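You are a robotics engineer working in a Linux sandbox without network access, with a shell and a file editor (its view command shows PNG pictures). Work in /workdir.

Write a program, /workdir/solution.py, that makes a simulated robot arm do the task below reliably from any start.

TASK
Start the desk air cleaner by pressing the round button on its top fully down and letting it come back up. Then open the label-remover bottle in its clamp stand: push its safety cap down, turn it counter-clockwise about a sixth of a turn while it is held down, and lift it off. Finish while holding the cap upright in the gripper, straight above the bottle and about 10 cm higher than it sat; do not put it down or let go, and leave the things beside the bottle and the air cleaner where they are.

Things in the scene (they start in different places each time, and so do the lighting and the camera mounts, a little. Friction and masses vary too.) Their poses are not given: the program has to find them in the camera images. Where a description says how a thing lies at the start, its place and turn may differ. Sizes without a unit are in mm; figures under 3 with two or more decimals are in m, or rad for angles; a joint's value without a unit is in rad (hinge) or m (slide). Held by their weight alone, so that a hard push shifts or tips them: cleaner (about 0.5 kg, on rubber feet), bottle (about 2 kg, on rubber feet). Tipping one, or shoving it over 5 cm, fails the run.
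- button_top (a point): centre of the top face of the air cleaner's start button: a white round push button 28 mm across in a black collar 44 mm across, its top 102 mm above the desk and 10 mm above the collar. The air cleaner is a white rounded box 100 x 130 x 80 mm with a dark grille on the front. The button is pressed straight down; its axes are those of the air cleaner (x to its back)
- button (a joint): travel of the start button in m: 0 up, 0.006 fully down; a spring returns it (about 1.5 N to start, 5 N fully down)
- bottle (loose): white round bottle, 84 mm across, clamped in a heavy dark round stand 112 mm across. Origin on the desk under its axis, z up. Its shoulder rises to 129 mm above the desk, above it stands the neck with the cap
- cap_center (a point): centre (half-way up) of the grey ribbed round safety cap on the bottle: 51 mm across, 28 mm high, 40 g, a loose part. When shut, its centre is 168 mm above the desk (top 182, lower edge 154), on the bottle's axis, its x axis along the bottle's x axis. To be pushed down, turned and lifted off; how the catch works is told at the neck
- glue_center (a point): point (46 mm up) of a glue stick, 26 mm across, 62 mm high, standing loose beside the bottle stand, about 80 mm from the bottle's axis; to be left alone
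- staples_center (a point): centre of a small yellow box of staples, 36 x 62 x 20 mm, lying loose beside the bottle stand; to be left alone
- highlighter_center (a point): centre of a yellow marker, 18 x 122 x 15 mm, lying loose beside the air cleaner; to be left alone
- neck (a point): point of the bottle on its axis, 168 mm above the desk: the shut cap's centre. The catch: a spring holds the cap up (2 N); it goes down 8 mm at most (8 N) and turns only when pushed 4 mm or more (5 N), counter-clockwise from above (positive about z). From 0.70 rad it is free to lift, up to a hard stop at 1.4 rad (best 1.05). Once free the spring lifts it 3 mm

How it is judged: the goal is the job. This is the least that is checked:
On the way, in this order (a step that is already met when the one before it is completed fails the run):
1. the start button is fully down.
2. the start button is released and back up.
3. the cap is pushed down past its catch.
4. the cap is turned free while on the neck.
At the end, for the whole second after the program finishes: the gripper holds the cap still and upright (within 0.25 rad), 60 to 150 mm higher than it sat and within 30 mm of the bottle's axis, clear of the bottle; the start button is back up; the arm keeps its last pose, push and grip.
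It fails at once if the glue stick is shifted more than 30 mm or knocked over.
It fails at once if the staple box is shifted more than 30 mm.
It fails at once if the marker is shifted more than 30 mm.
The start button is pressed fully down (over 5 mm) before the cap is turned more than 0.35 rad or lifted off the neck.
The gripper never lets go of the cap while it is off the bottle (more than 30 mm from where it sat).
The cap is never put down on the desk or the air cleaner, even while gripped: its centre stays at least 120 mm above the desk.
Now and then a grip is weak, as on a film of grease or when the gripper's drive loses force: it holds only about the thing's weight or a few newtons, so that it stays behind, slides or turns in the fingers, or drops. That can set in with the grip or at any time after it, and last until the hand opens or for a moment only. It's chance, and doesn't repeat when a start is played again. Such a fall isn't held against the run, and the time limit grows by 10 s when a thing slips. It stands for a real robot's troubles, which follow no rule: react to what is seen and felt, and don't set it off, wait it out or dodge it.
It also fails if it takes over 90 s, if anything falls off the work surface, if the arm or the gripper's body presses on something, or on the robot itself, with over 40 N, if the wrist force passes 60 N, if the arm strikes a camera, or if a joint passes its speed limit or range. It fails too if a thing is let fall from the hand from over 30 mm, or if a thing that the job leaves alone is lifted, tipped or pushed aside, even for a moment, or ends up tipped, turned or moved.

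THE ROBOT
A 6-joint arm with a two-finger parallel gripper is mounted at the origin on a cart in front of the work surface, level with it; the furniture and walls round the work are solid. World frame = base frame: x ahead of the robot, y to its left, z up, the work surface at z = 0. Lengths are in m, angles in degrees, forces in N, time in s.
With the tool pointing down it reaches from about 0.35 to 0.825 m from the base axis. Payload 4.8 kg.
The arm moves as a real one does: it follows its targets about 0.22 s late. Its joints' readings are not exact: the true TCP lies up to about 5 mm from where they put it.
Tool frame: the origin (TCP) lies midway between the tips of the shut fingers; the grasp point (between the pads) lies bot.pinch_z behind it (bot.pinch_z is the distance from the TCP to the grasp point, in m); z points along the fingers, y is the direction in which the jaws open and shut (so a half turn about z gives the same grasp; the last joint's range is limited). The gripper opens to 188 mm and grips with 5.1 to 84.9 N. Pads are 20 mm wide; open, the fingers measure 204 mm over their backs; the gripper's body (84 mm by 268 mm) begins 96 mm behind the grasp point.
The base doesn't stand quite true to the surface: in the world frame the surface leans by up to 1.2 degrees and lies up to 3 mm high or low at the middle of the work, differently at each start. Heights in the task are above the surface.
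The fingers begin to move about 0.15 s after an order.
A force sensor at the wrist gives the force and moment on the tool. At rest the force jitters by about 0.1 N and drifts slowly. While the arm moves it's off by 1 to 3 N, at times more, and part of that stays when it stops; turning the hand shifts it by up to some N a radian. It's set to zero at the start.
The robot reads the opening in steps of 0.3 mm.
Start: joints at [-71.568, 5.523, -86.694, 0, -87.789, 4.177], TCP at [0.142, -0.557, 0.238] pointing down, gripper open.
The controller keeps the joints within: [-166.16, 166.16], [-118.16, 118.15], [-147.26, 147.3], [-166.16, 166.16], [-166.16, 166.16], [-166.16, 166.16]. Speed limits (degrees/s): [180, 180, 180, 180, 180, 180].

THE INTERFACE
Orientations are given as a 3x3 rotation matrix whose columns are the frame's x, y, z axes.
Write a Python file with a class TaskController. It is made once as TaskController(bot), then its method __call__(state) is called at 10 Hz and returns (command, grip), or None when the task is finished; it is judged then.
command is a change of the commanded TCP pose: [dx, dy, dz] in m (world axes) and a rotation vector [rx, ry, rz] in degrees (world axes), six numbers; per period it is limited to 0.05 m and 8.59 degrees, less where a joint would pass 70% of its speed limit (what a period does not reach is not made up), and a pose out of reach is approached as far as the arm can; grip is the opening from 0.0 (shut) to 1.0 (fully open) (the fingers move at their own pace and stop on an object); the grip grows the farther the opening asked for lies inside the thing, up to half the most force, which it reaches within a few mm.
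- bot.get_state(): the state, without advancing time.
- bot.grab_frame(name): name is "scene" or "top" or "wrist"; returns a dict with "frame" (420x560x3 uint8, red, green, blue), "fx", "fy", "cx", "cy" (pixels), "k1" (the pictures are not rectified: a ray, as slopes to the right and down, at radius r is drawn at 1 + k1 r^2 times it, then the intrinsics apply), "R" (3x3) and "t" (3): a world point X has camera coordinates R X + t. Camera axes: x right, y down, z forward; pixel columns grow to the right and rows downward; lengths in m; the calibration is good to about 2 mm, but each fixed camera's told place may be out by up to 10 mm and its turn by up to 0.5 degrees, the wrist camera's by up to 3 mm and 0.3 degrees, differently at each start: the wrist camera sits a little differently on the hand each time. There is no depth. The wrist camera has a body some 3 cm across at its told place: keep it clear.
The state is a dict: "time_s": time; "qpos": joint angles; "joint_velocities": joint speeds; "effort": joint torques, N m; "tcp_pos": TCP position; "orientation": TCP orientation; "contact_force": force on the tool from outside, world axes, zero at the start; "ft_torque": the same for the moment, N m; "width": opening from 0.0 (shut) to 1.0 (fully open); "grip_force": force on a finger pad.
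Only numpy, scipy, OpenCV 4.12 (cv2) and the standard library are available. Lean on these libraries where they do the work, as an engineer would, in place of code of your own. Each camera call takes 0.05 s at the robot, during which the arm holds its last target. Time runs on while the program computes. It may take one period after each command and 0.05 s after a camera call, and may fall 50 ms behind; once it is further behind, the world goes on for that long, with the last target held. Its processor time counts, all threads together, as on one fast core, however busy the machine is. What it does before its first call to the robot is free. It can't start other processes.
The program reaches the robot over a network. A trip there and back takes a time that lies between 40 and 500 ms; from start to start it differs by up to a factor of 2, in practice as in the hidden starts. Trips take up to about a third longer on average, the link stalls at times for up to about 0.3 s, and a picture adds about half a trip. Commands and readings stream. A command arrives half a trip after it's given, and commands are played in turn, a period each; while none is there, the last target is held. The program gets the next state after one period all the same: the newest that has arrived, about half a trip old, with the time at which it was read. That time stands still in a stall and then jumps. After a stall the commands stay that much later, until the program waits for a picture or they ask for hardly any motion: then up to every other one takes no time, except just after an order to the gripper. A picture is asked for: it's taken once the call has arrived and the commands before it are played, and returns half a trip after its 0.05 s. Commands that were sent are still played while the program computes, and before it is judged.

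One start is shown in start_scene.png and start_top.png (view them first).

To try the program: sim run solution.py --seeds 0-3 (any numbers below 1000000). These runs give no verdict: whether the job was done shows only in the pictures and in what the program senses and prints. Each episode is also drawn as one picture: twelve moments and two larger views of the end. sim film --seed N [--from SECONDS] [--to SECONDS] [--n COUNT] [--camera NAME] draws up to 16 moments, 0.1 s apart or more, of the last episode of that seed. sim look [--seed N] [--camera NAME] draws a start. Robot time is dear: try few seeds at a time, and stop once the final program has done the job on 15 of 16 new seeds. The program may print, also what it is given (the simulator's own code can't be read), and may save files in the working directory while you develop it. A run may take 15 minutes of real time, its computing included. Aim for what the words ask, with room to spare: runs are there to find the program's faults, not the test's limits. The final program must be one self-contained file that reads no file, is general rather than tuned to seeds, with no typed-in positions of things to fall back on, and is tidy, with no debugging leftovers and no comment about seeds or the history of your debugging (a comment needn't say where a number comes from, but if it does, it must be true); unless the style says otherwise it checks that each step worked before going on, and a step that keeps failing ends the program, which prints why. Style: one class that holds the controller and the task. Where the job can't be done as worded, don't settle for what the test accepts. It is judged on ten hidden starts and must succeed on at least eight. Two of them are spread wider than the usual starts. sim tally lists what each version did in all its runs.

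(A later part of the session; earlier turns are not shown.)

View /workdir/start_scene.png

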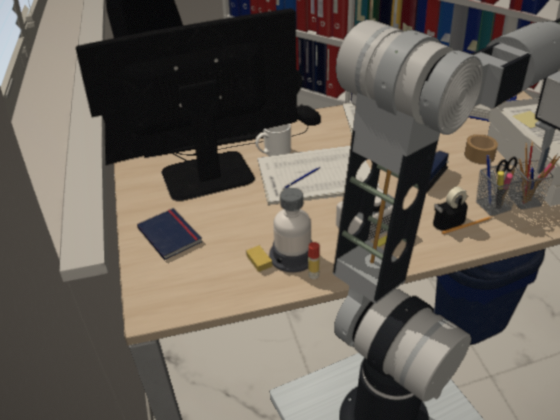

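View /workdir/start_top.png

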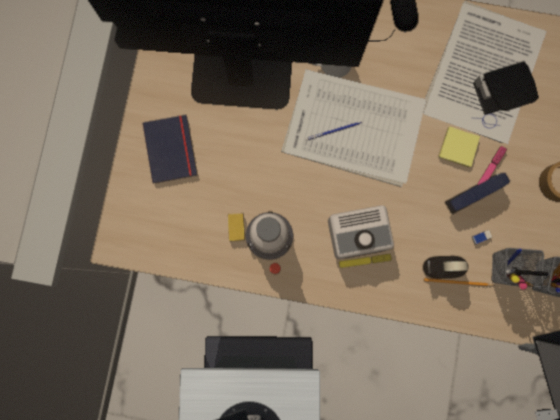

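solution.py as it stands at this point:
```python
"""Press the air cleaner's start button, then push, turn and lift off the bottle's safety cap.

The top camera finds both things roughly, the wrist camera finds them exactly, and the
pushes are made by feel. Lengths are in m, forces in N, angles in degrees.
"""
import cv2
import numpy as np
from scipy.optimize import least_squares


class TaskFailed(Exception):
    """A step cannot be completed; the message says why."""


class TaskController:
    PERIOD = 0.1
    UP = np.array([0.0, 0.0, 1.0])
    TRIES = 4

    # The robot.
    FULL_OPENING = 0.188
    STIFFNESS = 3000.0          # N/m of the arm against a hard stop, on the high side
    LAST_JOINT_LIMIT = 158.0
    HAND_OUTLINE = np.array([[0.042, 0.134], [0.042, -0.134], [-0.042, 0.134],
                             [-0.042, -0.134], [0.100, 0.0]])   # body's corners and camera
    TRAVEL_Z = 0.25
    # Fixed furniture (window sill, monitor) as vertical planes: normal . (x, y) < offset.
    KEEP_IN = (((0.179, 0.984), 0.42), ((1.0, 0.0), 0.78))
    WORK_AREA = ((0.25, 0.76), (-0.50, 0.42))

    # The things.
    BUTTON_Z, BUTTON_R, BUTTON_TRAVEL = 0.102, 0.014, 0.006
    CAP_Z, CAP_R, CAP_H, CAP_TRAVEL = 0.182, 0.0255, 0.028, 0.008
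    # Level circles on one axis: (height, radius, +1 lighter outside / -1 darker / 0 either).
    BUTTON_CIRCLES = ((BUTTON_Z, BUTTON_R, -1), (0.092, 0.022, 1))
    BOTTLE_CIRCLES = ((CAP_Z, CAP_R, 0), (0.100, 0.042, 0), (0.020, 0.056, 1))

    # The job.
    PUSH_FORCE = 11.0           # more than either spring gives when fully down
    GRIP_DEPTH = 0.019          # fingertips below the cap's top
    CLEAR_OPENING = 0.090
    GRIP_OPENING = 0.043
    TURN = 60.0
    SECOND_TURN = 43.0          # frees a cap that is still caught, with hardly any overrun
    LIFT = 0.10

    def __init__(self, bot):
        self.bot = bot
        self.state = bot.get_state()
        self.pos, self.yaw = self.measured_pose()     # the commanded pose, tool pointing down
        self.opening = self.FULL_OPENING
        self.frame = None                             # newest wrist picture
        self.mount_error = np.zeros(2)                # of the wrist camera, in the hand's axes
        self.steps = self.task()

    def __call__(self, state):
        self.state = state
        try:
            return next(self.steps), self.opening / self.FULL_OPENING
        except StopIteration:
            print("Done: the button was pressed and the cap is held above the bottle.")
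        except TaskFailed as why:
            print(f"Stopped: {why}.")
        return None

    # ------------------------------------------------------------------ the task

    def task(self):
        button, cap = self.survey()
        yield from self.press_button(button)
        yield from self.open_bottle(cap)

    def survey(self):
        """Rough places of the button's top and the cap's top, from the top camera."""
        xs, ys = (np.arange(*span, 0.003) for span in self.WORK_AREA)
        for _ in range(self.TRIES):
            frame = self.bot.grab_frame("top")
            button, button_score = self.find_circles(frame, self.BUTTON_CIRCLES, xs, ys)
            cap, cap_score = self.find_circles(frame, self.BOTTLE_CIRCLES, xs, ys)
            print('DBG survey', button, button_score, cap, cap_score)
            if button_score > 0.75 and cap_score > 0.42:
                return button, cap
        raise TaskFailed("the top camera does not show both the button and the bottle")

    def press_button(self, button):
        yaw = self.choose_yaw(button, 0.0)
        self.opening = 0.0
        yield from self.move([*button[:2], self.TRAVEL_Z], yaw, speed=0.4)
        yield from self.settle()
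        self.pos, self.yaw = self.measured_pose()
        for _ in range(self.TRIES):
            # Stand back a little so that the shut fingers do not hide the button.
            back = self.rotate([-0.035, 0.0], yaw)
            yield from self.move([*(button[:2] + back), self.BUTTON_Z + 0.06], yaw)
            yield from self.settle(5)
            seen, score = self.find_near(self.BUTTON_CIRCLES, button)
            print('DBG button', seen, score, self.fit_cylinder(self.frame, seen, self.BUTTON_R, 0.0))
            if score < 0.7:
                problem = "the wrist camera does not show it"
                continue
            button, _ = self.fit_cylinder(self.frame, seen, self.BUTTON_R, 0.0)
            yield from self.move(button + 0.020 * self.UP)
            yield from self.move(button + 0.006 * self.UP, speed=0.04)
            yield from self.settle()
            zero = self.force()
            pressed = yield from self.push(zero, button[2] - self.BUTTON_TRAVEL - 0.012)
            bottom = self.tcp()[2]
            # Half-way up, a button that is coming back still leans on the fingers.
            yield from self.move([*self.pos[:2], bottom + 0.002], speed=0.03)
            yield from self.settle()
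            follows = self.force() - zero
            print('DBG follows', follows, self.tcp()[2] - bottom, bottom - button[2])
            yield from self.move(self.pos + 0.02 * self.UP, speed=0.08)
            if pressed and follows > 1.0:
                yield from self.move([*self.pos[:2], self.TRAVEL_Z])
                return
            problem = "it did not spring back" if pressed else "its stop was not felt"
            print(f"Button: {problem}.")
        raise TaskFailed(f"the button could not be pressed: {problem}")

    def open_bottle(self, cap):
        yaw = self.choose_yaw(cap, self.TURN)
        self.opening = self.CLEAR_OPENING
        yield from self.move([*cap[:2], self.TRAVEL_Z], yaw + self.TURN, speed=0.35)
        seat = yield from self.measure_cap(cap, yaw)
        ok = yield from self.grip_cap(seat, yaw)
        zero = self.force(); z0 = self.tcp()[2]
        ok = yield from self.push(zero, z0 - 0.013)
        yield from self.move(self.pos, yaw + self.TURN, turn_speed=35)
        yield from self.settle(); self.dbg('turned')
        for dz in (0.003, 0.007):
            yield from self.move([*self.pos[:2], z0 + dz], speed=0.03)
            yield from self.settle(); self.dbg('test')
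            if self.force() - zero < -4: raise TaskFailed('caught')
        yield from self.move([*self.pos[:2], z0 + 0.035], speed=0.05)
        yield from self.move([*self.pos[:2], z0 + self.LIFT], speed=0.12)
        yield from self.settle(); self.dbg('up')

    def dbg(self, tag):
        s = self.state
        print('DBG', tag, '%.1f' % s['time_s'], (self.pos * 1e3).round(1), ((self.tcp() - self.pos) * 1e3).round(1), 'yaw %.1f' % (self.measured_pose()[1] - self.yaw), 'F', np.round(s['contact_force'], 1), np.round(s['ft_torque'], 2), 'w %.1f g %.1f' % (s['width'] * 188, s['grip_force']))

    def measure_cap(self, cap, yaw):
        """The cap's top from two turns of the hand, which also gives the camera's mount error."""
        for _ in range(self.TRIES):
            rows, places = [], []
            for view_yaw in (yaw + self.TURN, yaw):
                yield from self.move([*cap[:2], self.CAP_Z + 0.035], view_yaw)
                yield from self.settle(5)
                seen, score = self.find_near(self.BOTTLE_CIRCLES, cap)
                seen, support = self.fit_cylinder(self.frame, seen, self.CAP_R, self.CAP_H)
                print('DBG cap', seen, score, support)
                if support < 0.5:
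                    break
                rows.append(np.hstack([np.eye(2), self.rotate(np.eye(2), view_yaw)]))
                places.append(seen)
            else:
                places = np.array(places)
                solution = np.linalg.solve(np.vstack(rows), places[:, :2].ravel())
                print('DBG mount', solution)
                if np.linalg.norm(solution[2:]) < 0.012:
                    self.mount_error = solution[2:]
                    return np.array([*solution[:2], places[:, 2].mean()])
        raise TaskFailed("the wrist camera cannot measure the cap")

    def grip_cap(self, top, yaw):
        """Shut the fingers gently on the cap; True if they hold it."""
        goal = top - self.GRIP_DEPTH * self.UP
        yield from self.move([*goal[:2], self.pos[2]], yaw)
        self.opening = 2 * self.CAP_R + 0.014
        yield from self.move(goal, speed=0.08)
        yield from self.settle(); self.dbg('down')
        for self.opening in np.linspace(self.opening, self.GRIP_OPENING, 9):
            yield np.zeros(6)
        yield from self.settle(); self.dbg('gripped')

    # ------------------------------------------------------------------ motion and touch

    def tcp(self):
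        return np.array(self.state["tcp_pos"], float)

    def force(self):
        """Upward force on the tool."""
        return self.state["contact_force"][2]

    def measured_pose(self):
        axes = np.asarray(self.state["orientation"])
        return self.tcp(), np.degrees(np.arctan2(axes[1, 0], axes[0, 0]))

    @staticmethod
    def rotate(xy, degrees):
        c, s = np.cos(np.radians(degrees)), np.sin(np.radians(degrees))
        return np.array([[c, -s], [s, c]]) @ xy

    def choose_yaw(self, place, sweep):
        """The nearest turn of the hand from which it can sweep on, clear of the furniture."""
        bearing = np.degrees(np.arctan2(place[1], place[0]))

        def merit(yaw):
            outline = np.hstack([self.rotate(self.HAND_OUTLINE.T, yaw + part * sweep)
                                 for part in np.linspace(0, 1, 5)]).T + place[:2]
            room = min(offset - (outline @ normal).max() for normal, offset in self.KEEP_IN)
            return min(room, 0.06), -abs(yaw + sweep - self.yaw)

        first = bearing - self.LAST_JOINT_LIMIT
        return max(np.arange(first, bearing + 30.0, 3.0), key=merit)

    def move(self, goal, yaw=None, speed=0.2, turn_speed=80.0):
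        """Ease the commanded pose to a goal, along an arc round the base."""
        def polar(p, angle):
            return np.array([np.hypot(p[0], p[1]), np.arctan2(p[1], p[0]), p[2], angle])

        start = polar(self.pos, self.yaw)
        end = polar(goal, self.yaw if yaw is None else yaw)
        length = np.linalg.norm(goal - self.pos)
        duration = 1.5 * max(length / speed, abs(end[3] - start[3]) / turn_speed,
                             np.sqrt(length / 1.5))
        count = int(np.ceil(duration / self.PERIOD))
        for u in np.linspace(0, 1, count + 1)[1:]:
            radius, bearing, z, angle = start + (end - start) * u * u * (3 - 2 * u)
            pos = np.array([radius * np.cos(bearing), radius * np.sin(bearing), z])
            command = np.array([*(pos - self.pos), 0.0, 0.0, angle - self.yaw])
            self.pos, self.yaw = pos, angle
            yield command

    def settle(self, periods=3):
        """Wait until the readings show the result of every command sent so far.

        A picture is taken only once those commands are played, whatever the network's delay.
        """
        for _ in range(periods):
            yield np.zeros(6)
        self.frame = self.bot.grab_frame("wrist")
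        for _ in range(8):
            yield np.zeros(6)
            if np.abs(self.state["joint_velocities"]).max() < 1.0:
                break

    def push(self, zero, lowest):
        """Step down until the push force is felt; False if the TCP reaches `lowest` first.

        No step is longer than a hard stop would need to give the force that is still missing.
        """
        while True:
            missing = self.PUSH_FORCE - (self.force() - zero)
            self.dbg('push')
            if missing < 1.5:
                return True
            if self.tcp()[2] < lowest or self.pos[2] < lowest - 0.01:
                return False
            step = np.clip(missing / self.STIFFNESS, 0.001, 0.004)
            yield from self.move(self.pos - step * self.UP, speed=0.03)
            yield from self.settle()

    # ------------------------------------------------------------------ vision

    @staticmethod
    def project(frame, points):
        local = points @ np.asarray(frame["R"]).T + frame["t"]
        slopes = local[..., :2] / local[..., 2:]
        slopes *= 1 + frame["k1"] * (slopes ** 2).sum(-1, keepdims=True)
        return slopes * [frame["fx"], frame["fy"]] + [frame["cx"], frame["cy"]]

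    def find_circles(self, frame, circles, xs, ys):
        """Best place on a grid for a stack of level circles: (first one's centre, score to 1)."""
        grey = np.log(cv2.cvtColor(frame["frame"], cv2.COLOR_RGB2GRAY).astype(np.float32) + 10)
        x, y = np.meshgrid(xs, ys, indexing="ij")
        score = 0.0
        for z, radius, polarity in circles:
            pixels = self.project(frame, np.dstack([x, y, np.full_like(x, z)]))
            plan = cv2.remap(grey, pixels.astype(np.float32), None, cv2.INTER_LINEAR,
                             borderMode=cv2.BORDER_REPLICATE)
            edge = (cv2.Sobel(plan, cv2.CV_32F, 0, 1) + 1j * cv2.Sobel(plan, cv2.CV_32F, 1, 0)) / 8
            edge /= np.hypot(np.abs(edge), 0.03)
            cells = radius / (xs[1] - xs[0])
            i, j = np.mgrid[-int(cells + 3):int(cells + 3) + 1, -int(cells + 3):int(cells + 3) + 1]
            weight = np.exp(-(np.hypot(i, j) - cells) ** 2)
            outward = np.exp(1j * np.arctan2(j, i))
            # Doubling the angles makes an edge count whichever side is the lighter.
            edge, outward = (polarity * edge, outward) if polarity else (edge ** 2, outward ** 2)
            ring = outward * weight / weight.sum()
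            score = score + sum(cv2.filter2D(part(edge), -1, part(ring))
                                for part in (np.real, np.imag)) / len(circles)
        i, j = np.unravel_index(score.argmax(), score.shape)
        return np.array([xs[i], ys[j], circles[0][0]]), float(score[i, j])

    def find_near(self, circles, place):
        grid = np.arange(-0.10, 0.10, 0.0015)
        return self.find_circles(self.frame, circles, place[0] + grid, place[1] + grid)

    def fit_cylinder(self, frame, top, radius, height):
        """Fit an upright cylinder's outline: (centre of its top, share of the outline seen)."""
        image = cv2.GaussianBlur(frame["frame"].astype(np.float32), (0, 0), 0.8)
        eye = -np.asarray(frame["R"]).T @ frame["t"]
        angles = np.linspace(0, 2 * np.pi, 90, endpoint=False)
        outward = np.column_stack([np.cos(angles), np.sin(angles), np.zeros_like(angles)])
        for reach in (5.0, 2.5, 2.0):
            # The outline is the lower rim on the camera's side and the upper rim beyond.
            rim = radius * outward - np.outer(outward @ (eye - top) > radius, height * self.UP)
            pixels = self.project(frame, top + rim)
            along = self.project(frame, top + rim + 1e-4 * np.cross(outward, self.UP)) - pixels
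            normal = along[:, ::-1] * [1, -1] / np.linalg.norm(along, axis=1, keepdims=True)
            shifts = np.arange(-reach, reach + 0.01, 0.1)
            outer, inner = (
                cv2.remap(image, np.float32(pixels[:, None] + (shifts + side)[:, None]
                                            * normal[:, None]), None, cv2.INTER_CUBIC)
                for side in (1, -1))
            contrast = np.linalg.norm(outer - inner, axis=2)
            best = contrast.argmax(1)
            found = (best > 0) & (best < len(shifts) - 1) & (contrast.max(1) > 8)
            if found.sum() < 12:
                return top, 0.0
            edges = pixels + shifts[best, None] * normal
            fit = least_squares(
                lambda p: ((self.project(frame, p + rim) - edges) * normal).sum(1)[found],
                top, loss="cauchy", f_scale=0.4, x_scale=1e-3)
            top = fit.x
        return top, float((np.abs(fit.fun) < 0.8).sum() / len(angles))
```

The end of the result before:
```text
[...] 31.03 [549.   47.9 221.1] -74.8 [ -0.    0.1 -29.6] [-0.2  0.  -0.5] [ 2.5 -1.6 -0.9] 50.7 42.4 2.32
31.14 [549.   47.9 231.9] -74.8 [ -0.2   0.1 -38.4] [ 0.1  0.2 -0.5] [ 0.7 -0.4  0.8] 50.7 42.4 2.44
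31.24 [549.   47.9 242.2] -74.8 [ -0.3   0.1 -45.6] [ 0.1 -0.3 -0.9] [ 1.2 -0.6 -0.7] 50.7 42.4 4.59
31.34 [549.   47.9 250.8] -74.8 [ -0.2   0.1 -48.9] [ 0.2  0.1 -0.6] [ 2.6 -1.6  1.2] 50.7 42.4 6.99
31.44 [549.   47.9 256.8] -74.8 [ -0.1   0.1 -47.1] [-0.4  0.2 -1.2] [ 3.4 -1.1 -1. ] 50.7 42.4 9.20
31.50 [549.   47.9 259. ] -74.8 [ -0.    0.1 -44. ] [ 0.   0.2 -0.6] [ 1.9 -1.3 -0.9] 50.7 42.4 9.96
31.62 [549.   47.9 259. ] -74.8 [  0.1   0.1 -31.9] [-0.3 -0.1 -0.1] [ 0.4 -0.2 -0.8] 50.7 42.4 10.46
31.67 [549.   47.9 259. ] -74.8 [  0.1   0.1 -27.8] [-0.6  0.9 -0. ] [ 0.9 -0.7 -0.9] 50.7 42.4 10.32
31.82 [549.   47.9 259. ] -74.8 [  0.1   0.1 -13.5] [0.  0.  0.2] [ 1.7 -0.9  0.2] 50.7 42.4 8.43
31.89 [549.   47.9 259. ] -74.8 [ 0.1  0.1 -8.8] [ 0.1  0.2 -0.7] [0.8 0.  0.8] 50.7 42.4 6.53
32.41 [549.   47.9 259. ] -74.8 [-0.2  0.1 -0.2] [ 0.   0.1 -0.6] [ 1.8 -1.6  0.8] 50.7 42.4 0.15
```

```bash
cd /workdir; cat > edit.py <<'E'
s=open('solution.py').read()
a=s.index('    def press_button'); b=s.index('    # ------------------------------------------------------------------ motion')
s=s[:a]+'''    def press_button(self, button):
        yaw = self.choose_yaw(button, 0.0)
        self.opening = self.CLEAR_OPENING
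        yield from self.move([*button[:2], self.TRAVEL_Z], yaw, speed=0.4)
        for attempt in range(self.TRIES):
            self.opening = self.CLEAR_OPENING
            yield from self.move([*button[:2], self.BUTTON_Z + 0.06])
            yield from self.settle(6)
            if attempt == 0:
                # The start's readings are taken while the arm still sags; these are at rest.
                self.pos, self.yaw = self.measured_pose()
            problem = "the wrist camera does not show it"
            seen, score = self.find_near(self.BUTTON_CIRCLES, button)
            rise = (self.BUTTON_Z - self.COLLAR_Z) * self.UP
            collar, support = self.fit_cylinder(seen - rise, self.COLLAR_R, 0.0)
            print('DBG button', seen, score, collar, support)
            if score > 0.65:
                measured = support > 0.5 and abs(collar[2] - self.COLLAR_Z) < 0.015
                button = collar + rise if measured else seen
                problem = yield from self.press_once(button)
            if problem is None:
                yield from self.move([*self.pos[:2], self.TRAVEL_Z])
                return
            print(f"Button: {problem}.")
        raise TaskFailed(f"the button could not be pressed: {problem}")

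    def press_once(self, button):
        """Press with the shut fingertips and let go. Returns what went wrong, or None."""
        self.opening = 0.0
        yield from self.move(button + 0.030 * self.UP)
        yield from self.move(button + 0.013 * self.UP, speed=0.04)
        yield from self.settle()
        pressed = yield from self.push(self.force(), button[2] - self.BUTTON_TRAVEL - 0.012)
        bottom = self.tcp()[2]
        # Part of the way up, a button that is coming back still leans on the fingers.
        yield from self.move_to_height(bottom + 0.004)
        yield from self.settle(6)
        leaning = self.force(); self.dbg('mid')
        yield from self.move_to_height(bottom + 0.015)
        yield from self.settle()
        print('DBG follows', leaning - self.force(), bottom - button[2])
        if not pressed:
            return "its stop was not felt"
        return None if leaning - self.force() > 0.8 else "it did not spring back"

    def open_bottle(self, cap):
        yaw = self.choose_yaw(cap, self.TURN)
        self.opening = self.CLEAR_OPENING
        yield from self.move([*cap[:2], self.TRAVEL_Z], yaw + self.TURN, speed=0.35)
        top = seat = yield from self.measure_cap(cap, yaw)
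        for attempt in range(self.TRIES):
            if attempt:
                yield from self.release_cap()
                top = yield from self.find_cap_again(seat, yaw)
            try:
                yield from self.grip_cap(top)
                if not (self.turned and (yield from self.cap_is_free())):
                    yield from self.push_and_turn()
                    if not (yield from self.cap_is_free()):
                        raise GripFailed("it is still caught after the turn")
                yield from self.lift_cap(seat)
                return
            except GripFailed as why:
                problem = why
                print(f"Cap: {problem}."); self.dbg('fail')
        raise TaskFailed(f"the cap could not be taken off: {problem}")

    def dbg(self, tag):
        s = self.state
        print('DBG', tag, '%.1f' % s['time_s'], (self.pos * 1e3).round(1), ((self.tcp() - self.pos) * 1e3).round(1), 'F', np.round(s['contact_force'], 1), 'Tz %.2f' % s['ft_torque'][2], 'w %.1f g %.1f' % (s['width'] * 188, s['grip_force']))

    def view_cap(self, place, yaw):
        """Hover over the bottle and look: the centre of the cap's top, or None."""
        yield from self.move([*place[:2], self.CAP_Z + 0.04], yaw)
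        yield from self.settle(5)
        seen, score = self.find_near(self.CAP_CIRCLES, place)
        seen, support = self.fit_cylinder(seen, self.CAP_R, self.CAP_H)
        print('DBG cap', seen, score, support)
        return seen if support > 0.5 and abs(seen[2] - self.CAP_Z) < 0.025 else None

    def measure_cap(self, cap, yaw):
        """The cap's top. The camera's mount error turns with the hand, so two views give both."""
        yaws = (yaw + self.TURN, yaw)
        equations = np.block([[np.eye(2), self.rotate(np.eye(2), angle)] for angle in yaws])
        for _ in range(self.TRIES):
            first = yield from self.view_cap(cap, yaws[0])
            second = yield from self.view_cap(cap, yaws[1])
            views = [view for view in (first, second) if view is not None]
            if len(views) == 2 and abs(first[2] - second[2]) < 0.004:
                x, y, *error = np.linalg.solve(equations, [*first[:2], *second[:2]])
                print('DBG mount', np.array(error))
                if np.linalg.norm(error) < 0.010:
                    self.mount_error = np.array(error)
                    return np.array([x, y, (first[2] + second[2]) / 2])
            cap = views[0] if views else cap
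        raise TaskFailed("the wrist camera cannot measure the cap")

    def find_cap_again(self, seat, yaw):
        for _ in range(self.TRIES):
            top = yield from self.view_cap(seat, yaw)
            if top is not None:
                top[:2] -= self.rotate(self.mount_error, yaw)
                if np.linalg.norm(top[:2] - seat[:2]) < 0.02:
                    return top
        raise TaskFailed("the cap is no longer on the bottle")

    def grip_cap(self, top):
        yield from self.move([*top[:2], self.pos[2]])
        self.opening = 2 * self.CAP_R + 0.016
        yield from self.move(top - self.GRIP_DEPTH * self.UP, speed=0.08)
        self.rest_z = self.pos[2]
        yield from self.settle(); self.dbg('down')
        self.zero = self.force()
        for opening in np.linspace(self.opening, self.GRIP_OPENING, 9):
            self.opening = opening
            yield np.zeros(6)
        yield from self.settle(); self.dbg('gripped')
        self.check_grip()
        self.cap_pixel = self.cap_in_hand()

    def push_and_turn(self):
        if not (yield from self.push(self.zero, self.rest_z - self.CAP_TRAVEL - 0.004)):
            raise GripFailed("the fingers slid down it")
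        self.check_grip()
        self.rest_z = min(self.rest_z, self.tcp()[2] + self.CAP_TRAVEL)
        angle, turn_speed = (self.SECOND_TURN, 25.0) if self.turned else (self.TURN, 40.0)
        self.turned = True
        torque = self.state["ft_torque"][2]
        for command in self.move(self.pos, self.yaw + angle, turn_speed=turn_speed):
            yield command
            if abs(self.state["ft_torque"][2] - torque) > self.STOP_TORQUE:
                yield from self.move(self.pos, self.measured_pose()[1])
                break
        yield from self.settle(); self.dbg('turned')
        self.check_grip()
        if self.force() - self.zero < 4.0:
            raise GripFailed("it rose in the fingers during the turn")
        self.cap_pixel = self.cap_in_hand()

    def cap_is_free(self):
        """Pull up in two short steps, too short to carry the bottle off with a caught cap."""
        for rise in (0.0025, 0.0055):
            yield from self.move_to_height(self.rest_z + rise)
            yield from self.settle(5); self.dbg('test')
            if self.force() - self.zero < -4.0:
                yield from self.move_to_height(self.rest_z)
                return False
        return True

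    def lift_cap(self, seat):
        for height, speed in ((self.rest_z + 0.03, 0.05),
                              (seat[2] - self.GRIP_DEPTH + self.LIFT, 0.12)):
            for command in self.move_to_height(height, speed):
                yield command
                self.check_grip()
                if self.force() - self.zero < -10.0:
                    raise GripFailed("it pulls on the bottle")
        yield from self.settle(); self.dbg('up')
        self.check_grip()
        pixel = self.cap_in_hand()
        if self.cap_pixel is not None and (
                pixel is None or np.linalg.norm(pixel - self.cap_pixel) > self.SLIP_PIXELS):
            raise GripFailed("it slid in the fingers")

    def release_cap(self):
        """Open the hand, but only with the cap back over the neck."""
        if self.holding():
            yield from self.move_to_height(
                np.clip(self.pos[2], self.rest_z, self.rest_z + 0.013), speed=0.10)
            yield from self.settle()
        self.opening = self.CLEAR_OPENING
        yield from self.settle()
        yield from self.move_to_height(self.CAP_Z + 0.04, speed=0.12)

    def holding(self):
        return abs(self.state["width"] * self.FULL_OPENING - 2 * self.CAP_R) < 0.004

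    def check_grip(self):
        if not self.holding():
            raise GripFailed("it is not between the fingers")
        if self.state["grip_force"] < self.FIRM_GRIP:
            raise GripFailed("the grip is weak")

    def cap_in_hand(self):
        """Where the held cap's top lies in the newest wrist picture, or None if not seen."""
        expected = self.tcp() + [*self.rotate(self.mount_error, self.yaw), self.GRIP_DEPTH]
        top, support = self.fit_cylinder(expected, self.CAP_R, self.CAP_H)
        print('DBG inhand', self.project(self.frame, top), support, top - expected)
        return self.project(self.frame, top) if support > 0.4 else None

'''+s[b:]
s=s.replace('''class TaskController:
''','''class GripFailed(Exception):
    """This grip on the cap did not do the job; a new one may."""


class TaskController:
''')
s=s.replace('''    CAP_Z, CAP_R,''','''    COLLAR_Z, COLLAR_R = 0.092, 0.022
    CAP_Z, CAP_R,''').replace("(0.092, 0.022, 1))","(COLLAR_Z, COLLAR_R, 1))\n    CAP_CIRCLES = ((CAP_Z, CAP_R, 0), (CAP_Z - CAP_H, CAP_R, 0))")
s=s.replace('''    TURN = 60.0
''','''    FIRM_GRIP = 15.0
    SLIP_PIXELS = 3.0           # about 4 mm of sliding
    STOP_TORQUE = 0.35          # N m
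    TURN = 60.0
''')
s=s.replace('''        self.steps =''','''        self.turned = False                           # whether a turn of the cap was tried
        self.rest_z = None                            # TCP height with the gripped cap at rest
        self.zero = None                              # force reading before the grip
        self.cap_pixel = None                         # the held cap's place in the picture
        self.steps =''')
s=s.replace('''    def settle(''','''    def move_to_height(self, z, speed=0.03):
        return self.move([*self.pos[:2], z], speed=speed)

    def settle(''')
s=s.replace("def fit_cylinder(self, frame, top","def fit_cylinder(self, top").replace('''        image = cv2.Gauss''','''        frame = self.frame
        image = cv2.Gauss''').replace("np.arange(-0.10, 0.10, 0.0015)","np.arange(-0.08, 0.08, 0.00125)")
s=s.replace("yield from self.move([*self.pos[:2], self.TRAVEL_Z])","yield from self.move_to_height(self.TRAVEL_Z, speed=0.2)")
s=s.replace("yield from self.move(self.pos - step * self.UP, speed=0.03)","yield from self.move_to_height(self.pos[2] - step)")
open('solution.py','w').write(s)
E
python3 edit.py; cat solution.py logger.py > dev.py; sim run dev.py --seeds 46-49
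```

```text
seed 46: ran (44.13 s, 0.18 s of it while the program computed)
  peaks (forces smoothed over 0.04 s; joint_speed as a share of its limit): {'wrist_N': 11.08, 'joint_speed': 0.4}
  printed:
    DBG survey [ 0.421 -0.254  0.102] 0.8951882123947144 [0.643 0.034 0.182] 0.6576737761497498
    DBG button [ 0.4223 -0.2502  0.102 ] 0.9408548474311829 [ 0.4227 -0.2531  0.0991] 0.8555555555555555
    DBG push 5.9 [ 422.7 -253.1  122.1] [-0.  -0.1  0. ] F [ 0.1 -0.1  0. ] Tz 0.01 w 0.6 g 0.0
    DBG push 7.2 [ 422.7 -253.1  118.4] [-0.1 -0.1 -0. ] F [-0.1  0.1  0.1] Tz 0.00 w 0.6 g 0.0
    DBG push 8.4 [ 422.7 -253.1  114.8] [-0.1 -0.1 -0. ] F [-0.2  0.1  0. ] Tz 0.00 w 0.6 g 0.0
    DBG push 9.5 [ 422.7 -253.1  111.1] [-0.1 -0.1 -0. ] F [ 0.  -0.1  0.1] Tz 0.00 w 0.6 g 0.0
    DBG push 10.7 [ 422.7 -253.1  107.5] [-0.1 -0.1 -0. ] F [ 0.  -0.1 -0. ] Tz 0.00 w 0.6 g 0.0
    DBG push 11.8 [ 422.7 -253.1  103.8] [-0.1 -0.1  0.1] F [-0.2 -0.1  3.4] Tz 0.01 w 0.6 g 1.6
    DBG push 12.9 [ 422.7 -253.1  101.3] [-0.1 -0.2  0.1] F [-0.3 -0.1  4.8] Tz -0.01 w 0.6 g 2.3
    DBG push 14.0 [ 422.7 -253.1   99.2] [-0.1 -0.2  1.7] F [-0.4 -0.1 11.2] Tz 0.00 w 0.6 g 5.5
    DBG mid 15.6 [ 422.7 -253.1  104.9] [-0.1 -0.2 -3.9] F [ 1.  -0.8  8.9] Tz -0.00 w 0.6 g 4.3
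    DBG follows 9.329047319600816 -0.008163498371151837
    DBG cap [0.6412 0.045  0.1792] 0.658643364906311 0.9666666666666667
    DBG cap [0.6419 0.0447 0.1784] 0.5649919509887695 0.8777777777777778
    DBG mount [0.0003 0.0007]
    DBG down 26.4 [641.3  44.3 159.8] [-0.  0.  0.] F [-0.1 -0.4 -0. ] Tz -0.00 w 67.1 g 0.0
    DBG gripped 28.3 [641.3  44.3 159.8] [-0.2 -0.1 -0. ] F [-0.3 -0.9  0.2] Tz -0.00 w 50.7 g 42.4
    DBG inhand [279.8715 271.1878] 0.8777777777777778 [-0.0005  0.0003 -0.0002]
    DBG push 28.3 [641.3  44.3 159.8] [-0.2 -0.1 -0. ] F [-0.3 -0.9  0.2] Tz -0.00 w 50.7 g 42.4
    DBG push 29.4 [641.3  44.3 156.2] [-0.1 -0.2  0.2] F [-0.1 -1.   4. ] Tz 0.01 w 50.7 g 42.4
    DBG push 30.4 [641.3  44.3 153.9] [-0.1 -0.2  0.3] F [-0.1 -0.9  5.6] Tz 0.00 w 50.7 g 42.4
    DBG push 31.5 [641.3  44.3 152.1] [-0.1 -0.2  1. ] F [-0.3 -1.   6.4] Tz -0.00 w 50.7 g 42.4
    DBG push 32.5 [641.3  44.3 150.6] [-0.1 -0.2  1.1] F [-0.1 -0.8  7.5] Tz 0.00 w 50.7 g 42.4
    DBG push 33.6 [641.3  44.3 149.4] [-0.1 -0.2  2.2] F [-0.4 -0.6 10.5] Tz -0.01 w 50.7 g 42.4
    DBG turned 36.8 [641.3  44.3 149.4] [-0.4 -0.3  2.2] F [-0.4 -0.9 10.9] Tz -0.03 w 50.7 g 42.5
    DBG inhand [279.9437 271.14  ] 0.8777777777777778 [-0.0004 -0.0003 -0.    ]
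    DBG test 38.7 [641.3  44.3 162.1] [-0.5 -0.1 -1.1] F [ 0.1 -1.   0.5] Tz -0.02 w 50.7 g 42.4
    DBG test 39.9 [641.3  44.3 165.1] [-0.1  0.3 -0.1] F [ 0.  -0.7 -0.7] Tz -0.02 w 50.7 g 42.4
    DBG up 42.5 [641.3  44.3 259.8] [-0.2  0.4 -0.1] F [ 0.3 -0.7 -0.4] Tz -0.01 w 50.7 g 42.4
    DBG inhand [279.9006 270.9921] 0.8111111111111111 [-0.0003 -0.0002 -0.0007]
    Done: the button was pressed and the cap is held above the bottle.
    d/r_1799216718553241822.pkl
seed 47: ran (43.29 s, 0.15 s of it while the program computed)
  peaks (forces smoothed over 0.04 s; joint_speed as a share of its limit): {'wrist_N': 10.89, 'joint_speed': 0.4}
  printed:
    DBG survey [ 0.457 -0.116  0.102] 0.8778106570243835 [0.49  0.22  0.182] 0.6267328858375549
    DBG button [ 0.4545 -0.1235  0.102 ] 0.9760355949401855 [ 0.4536 -0.1232  0.0892] 0.9555555555555556
    DBG push 6.7 [ 453.6 -123.2  112.2] [-0.  -0.1  0. ] F [ 0.3  0.7 -1.7] Tz 0.00 w 0.6 g 0.0
    DBG push 8.0 [ 453.6 -123.2  108.5] [-0.   0.1 -0.1] F [ 0.3  0.5 -1.3] Tz 0.00 w 0.6 g 0.0
    DBG push 9.2 [ 453.6 -123.2  105. ] [-0.   0.1 -0.1] F [ 0.4  0.4 -1.5] Tz -0.01 w 0.6 g 0.0
    DBG push 10.4 [ 453.6 -123.2  101.4] [0.1 0.  0.1] F [0.3 0.5 1.2] Tz -0.02 w 0.6 g 1.4
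    DBG push 11.6 [ 453.6 -123.2   98.7] [0.1 0.  0. ] F [0.3 0.3 2.8] Tz 0.00 w 0.6 g 2.2
    DBG push 12.7 [ 453.6 -123.2   96.5] [ 0.1 -0.   1.5] F [0.4 1.4 9.1] Tz -0.02 w 0.6 g 5.3
    DBG mid 14.3 [ 453.6 -123.2  102. ] [-0.   0.  -3.9] F [3.2 0.2 5.4] Tz 0.00 w 0.6 g 3.5
    DBG follows 7.158833668576681 -0.0012444081111755018
    DBG cap [0.4866 0.2133 0.1727] 0.6393939852714539 0.9333333333333333
    DBG cap [0.4884 0.2126 0.1728] 0.5840318202972412 0.9
    DBG mount [-0.0019  0.0003]
    DBG down 24.7 [486.9 211.4 153.7] [0.  0.1 0.1] F [ 0.1  0.8 -1.6] Tz -0.01 w 67.1 g 0.0
    DBG gripped 26.7 [486.9 211.4 153.7] [ 0.1 -0.  -0.1] F [ 0.   1.  -1.6] Tz -0.01 w 50.7 g 42.4
    DBG inhand [280.2206 275.524 ] 0.8666666666666667 [0.0005 0.0003 0.0007]
    DBG push 26.7 [486.9 211.4 153.7] [ 0.1 -0.  -0.1] F [ 0.   1.  -1.6] Tz -0.01 w 50.7 g 42.4
    DBG push 27.9 [486.9 211.4 150.1] [ 0.1 -0.1  0.1] F [-0.5  1.   2.1] Tz -0.01 w 50.7 g 42.4
    DBG push 29.1 [486.9 211.4 147.6] [ 0.1 -0.1  0. ] F [-0.4  1.2  3.8] Tz -0.00 w 50.7 g 42.5
    DBG push 30.2 [486.9 211.4 145.7] [ 0.1 -0.1  0.2] F [-0.7  1.1  5.2] Tz -0.01 w 50.7 g 42.4
    DBG push 31.2 [486.9 211.4 144.3] [ 0.1 -0.1  1.3] F [-0.7  1.1  7.8] Tz -0.01 w 50.7 g 42.4
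    DBG push 32.3 [486.9 211.4 143.3] [ 0.1 -0.1  2.2] F [-0.5  1.5 10.7] Tz -0.01 w 50.7 g 42.4
    DBG turned 35.6 [486.9 211.4 143.3] [ 0.1 -0.2  2.2] F [ 0.5  0.5 10.7] Tz -0.03 w 50.7 g 42.4
    DBG inhand [280.1472 275.7408] 0.8777777777777778 [0.     0.0005 0.0011]
    DBG test 37.6 [486.9 211.4 156. ] [-0.6 -0.4 -0.4] F [ 0.3  0.6 -1.8] Tz -0.00 w 50.7 g 42.4
    DBG test 39.0 [486.9 211.4 159. ] [-0.1  0.2 -0.1] F [ 0.2  0.6 -2.4] Tz 0.00 w 50.7 g 42.4
    DBG up 41.6 [486.9 211.4 253.7] [-0.  -0.1 -0.4] F [ 0.5  0.5 -2.5] Tz 0.01 w 50.7 g 42.4
    DBG inhand [280.1675 275.8555] 0.8777777777777778 [0.0003 0.0002 0.0004]
    Done: the button was pressed and the cap is held above the bottle.
    d/r_1799216718553209884.pkl
seed 48: ran (43.99 s, 0.21 s of it while the program computed)
  peaks (forces smoothed over 0.04 s; joint_speed as a share of its limit): {'wrist_N': 11.26, 'joint_speed': 0.4}
  printed:
    DBG survey [ 0.4   -0.245  0.102] 0.8730348348617554 [ 0.604 -0.008  0.182] 0.7255328297615051
    DBG button [ 0.4    -0.2425  0.102 ] 0.9675226807594299 [ 0.4002 -0.2425  0.0912] 0.7666666666666667
    DBG push 5.7 [ 400.2 -242.5  114.2] [-0.   0.  -0.1] F [-0.   0.2  0. ] Tz 0.00 w 0.6 g 0.0
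    DBG push 6.9 [ 400.2 -242.5  110.5] [-0.1  0.  -0.2] F [-0.  -0.   0.1] Tz 0.00 w 0.6 g 0.0
    DBG push 7.9 [ 400.2 -242.5  106.9] [-0.1  0.  -0.2] F [0.1 0.1 0.2] Tz 0.01 w 0.6 g 0.0
    DBG push 8.9 [ 400.2 -242.5  103.3] [-0. -0. -0.] F [-0.1  0.1  2.7] Tz 0.01 w 0.6 g 1.3
    DBG push 10.0 [ 400.2 -242.5  100.5] [ 0.  -0.1 -0.1] F [-0.3  0.   4.2] Tz 0.01 w 0.6 g 2.1
    DBG push 11.0 [ 400.2 -242.5   98.2] [-0.  -0.1  0.9] F [-0.5  0.1  8.9] Tz -0.00 w 0.6 g 4.4
    DBG push 11.9 [ 400.2 -242.5   97.2] [-0.  -0.1  1.9] F [-0.2  0.3 11.2] Tz -0.00 w 0.6 g 5.6
    DBG mid 13.4 [ 400.2 -242.5  103.1] [-0.1 -0.  -3.9] F [ 1.8 -1.   8.2] Tz -0.01 w 0.6 g 4.1
    DBG follows 8.22427958601033 -0.0020481416504517236
    DBG cap [0.5982 0.0051 0.1677] 0.5348592400550842 0.7
    DBG cap [0.6018 0.0053 0.1736] 0.5793359875679016 0.7222222222222222
    DBG cap [0.5988 0.0041 0.1684] 0.5332071781158447 0.8
    DBG cap [0.6015 0.0058 0.1691] 0.5415056943893433 0.6888888888888889
    DBG mount [-0.002   0.0026]
    DBG down 28.2 [601.6   2.6 149.8] [-0.   0.1 -0.1] F [0.  0.2 0.1] Tz 0.00 w 67.1 g 0.0
    DBG gripped 29.9 [601.6   2.6 149.8] [-0.5 -0.1 -0.2] F [ 0.  -0.4 -0.2] Tz 0.01 w 50.7 g 42.4
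    DBG inhand [277.0618 278.6734] 0.7888888888888889 [ 0.0005 -0.0008  0.0073]
    DBG push 29.9 [601.6   2.6 149.8] [-0.5 -0.1 -0.2] F [ 0.  -0.4 -0.2] Tz 0.01 w 50.7 g 42.4
    DBG push 31.1 [601.6   2.6 146. ] [-0.5 -0.2  0. ] F [-0.1 -0.4  4. ] Tz -0.01 w 50.7 g 42.4
    DBG push 32.1 [601.6   2.6 143.7] [-0.4 -0.2 -0. ] F [-1.5 -0.5  5.4] Tz 0.00 w 50.7 g 42.4
    DBG push 33.0 [601.6   2.6 141.8] [-0.4 -0.2  0.3] F [-2.  -0.4  6.5] Tz -0.01 w 50.7 g 42.4
    DBG push 33.9 [601.6   2.6 140.3] [-0.4 -0.2  1.1] F [-2.8 -0.4  9.7] Tz -0.00 w 50.7 g 42.4
    DBG turned 37.0 [601.6   2.6 140.3] [0.8 0.1 1.2] F [-1.   1.5  9.1] Tz -0.02 w 50.7 g 42.4
    DBG inhand [276.9572 278.6769] 0.8222222222222222 [0.0008 0.0001 0.0073]
    DBG test 38.6 [601.6   2.6 151.9] [-0.3  0.  -1.3] F [-0.   0.8  0.6] Tz 0.01 w 50.7 g 42.4
    DBG test 39.9 [601.6   2.6 154.9] [-0.1  0.1 -0.3] F [-0.4  0.8 -0.7] Tz 0.00 w 50.7 g 42.4
    DBG up 42.4 [601.6   2.6 249.8] [-0.1 -0.1 -0.4] F [-0.5  0.5 -0.6] Tz 0.01 w 50.7 g 42.4
    DBG inhand [276.9311 278.3269] 0.8666666666666667 [0.0008 0.     0.006 ]
    Done: the button was pressed and the cap is held above the bottle.
    d/r_1799216718553281349.pkl
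seed 49: ran (46.53 s, 0.15 s of it while the program computed)
  peaks (forces smoothed over 0.04 s; joint_speed as a share of its limit): {'wrist_N': 11.6, 'joint_speed': 0.39}
  printed:
    DBG survey [ 0.457 -0.188  0.102] 0.8738995790481567 [0.466 0.157 0.182] 0.7139835357666016
    DBG button [ 0.4583 -0.188   0.102 ] 0.9536853432655334 [ 0.4588 -0.1894  0.0982] 0.7666666666666667
    DBG push 6.4 [ 458.8 -189.4  121.2] [ 0.  0. -0.] F [-0.   0.2 -0.1] Tz -0.00 w 0.6 g 0.0
    DBG push 7.6 [ 458.8 -189.4  117.6] [-0.   0.1 -0. ] F [-0.1 -0.1  0.2] Tz 0.01 w 0.6 g 0.0
    DBG push 8.8 [ 458.8 -189.4  114. ] [ 0.   0.1 -0.1] F [ 0.1  0.1 -0.1] Tz -0.00 w 0.6 g 0.0
    DBG push 10.0 [ 458.8 -189.4  110.4] [ 0.   0.2 -0.1] F [0.1 0.1 0.3] Tz 0.00 w 0.6 g 0.0
    DBG push 11.1 [ 458.8 -189.4  106.8] [ 0.   0.1 -0. ] F [ 0.  -0.  -0.1] Tz -0.01 w 0.6 g 0.0
    DBG push 12.4 [ 458.8 -189.4  103.2] [0.  0.2 0. ] F [0.1 0.1 2.3] Tz -0.01 w 0.6 g 1.1
    DBG push 13.6 [ 458.8 -189.4  100.3] [0.  0.2 0. ] F [0.4 0.9 3.8] Tz -0.00 w 0.6 g 1.9
    DBG push 14.8 [ 458.8 -189.4   98. ] [-0.   0.2  0.5] F [0.6 1.5 6.3] Tz -0.01 w 0.6 g 3.1
    DBG push 15.9 [ 458.8 -189.4   96.5] [0.  0.2 1.9] F [-0.4  2.2 11.1] Tz -0.01 w 0.6 g 5.5
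    DBG mid 17.3 [ 458.8 -189.4  102.4] [-0.   0.2 -3.9] F [0.8 1.6 8.5] Tz 0.01 w 0.6 g 4.2
    DBG follows 8.77579816655696 -0.009830744068834135
    DBG cap [0.4611 0.158  0.1825] 0.5573259592056274 0.8777777777777778
    DBG cap [0.4634 0.1587 0.1813] 0.6066038012504578 0.6555555555555556
    DBG mount [-0.0019 -0.0013]
    DBG down 27.9 [462.8 156.5 162.9] [ 0.1 -0.   0. ] F [ 0.1  0.3 -0. ] Tz 0.02 w 67.1 g 0.0
    DBG gripped 29.7 [462.8 156.5 162.9] [-0.   0.2 -0.1] F [-0.1  0.3 -0.3] Tz -0.00 w 51.0 g 42.4
    DBG inhand [282.2586 274.7942] 0.6666666666666666 [-0.0001 -0.001   0.0025]
    DBG push 29.7 [462.8 156.5 162.9] [-0.   0.2 -0.1] F [-0.1  0.3 -0.3] Tz -0.00 w 51.0 g 42.4
    DBG push 31.0 [462.8 156.5 159.2] [0.  0.2 0.1] F [-0.5  0.8  3.8] Tz 0.01 w 51.0 g 42.4
    DBG push 32.2 [462.8 156.5 156.8] [0.  0.2 0.2] F [-0.6  1.   5.4] Tz 0.01 w 51.0 g 42.4
    DBG push 33.2 [462.8 156.5 154.9] [0.  0.3 0.5] F [-0.7  1.3  6.5] Tz -0.00 w 51.0 g 42.4
    DBG push 34.2 [462.8 156.5 153.4] [0.1 0.3 1.3] F [-0.6  1.5  8.3] Tz -0.00 w 51.0 g 42.4
    DBG push 35.5 [462.8 156.5 152.4] [0.1 0.2 2.2] F [-0.7  1.5 11.4] Tz -0.00 w 51.0 g 42.4
    DBG turned 38.7 [462.8 156.5 152.4] [0.4 0.  2.3] F [ 0.2 -0.6 11.5] Tz -0.01 w 51.0 g 42.4
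    DBG inhand [282.337  274.8697] 0.8666666666666667 [ 0.0007 -0.0005  0.0023]
    DBG test 40.7 [462.8 156.5 165.2] [-0.5 -0.  -0.5] F [-0.  -0.1  0.2] Tz -0.01 w 51.0 g 42.4
    DBG test 42.1 [462.8 156.5 168.2] [-0.   0.2 -0.1] F [ 0.  -0.  -0.5] Tz -0.02 w 51.0 g 42.4
    DBG up 44.9 [462.8 156.5 262.9] [-0.1  0.2 -0.2] F [-0.2 -0.  -0.5] Tz 0.00 w 51.0 g 42.4
    DBG inhand [282.5537 274.7668] 0.8666666666666667 [ 0.0006 -0.0005  0.0015]
    Done: the button was pressed and the cap is held above the bottle.
    d/r_1799216718553364849.pkl
seed 46 drawn, picture: /workdir/pics/film_9_46.png
seed 47 drawn, picture: /workdir/pics/film_9_47.png
seed 48 drawn, picture: /workdir/pics/film_9_48.png
seed 49 drawn, picture: /workdir/pics/film_9_49.png
4 run
```

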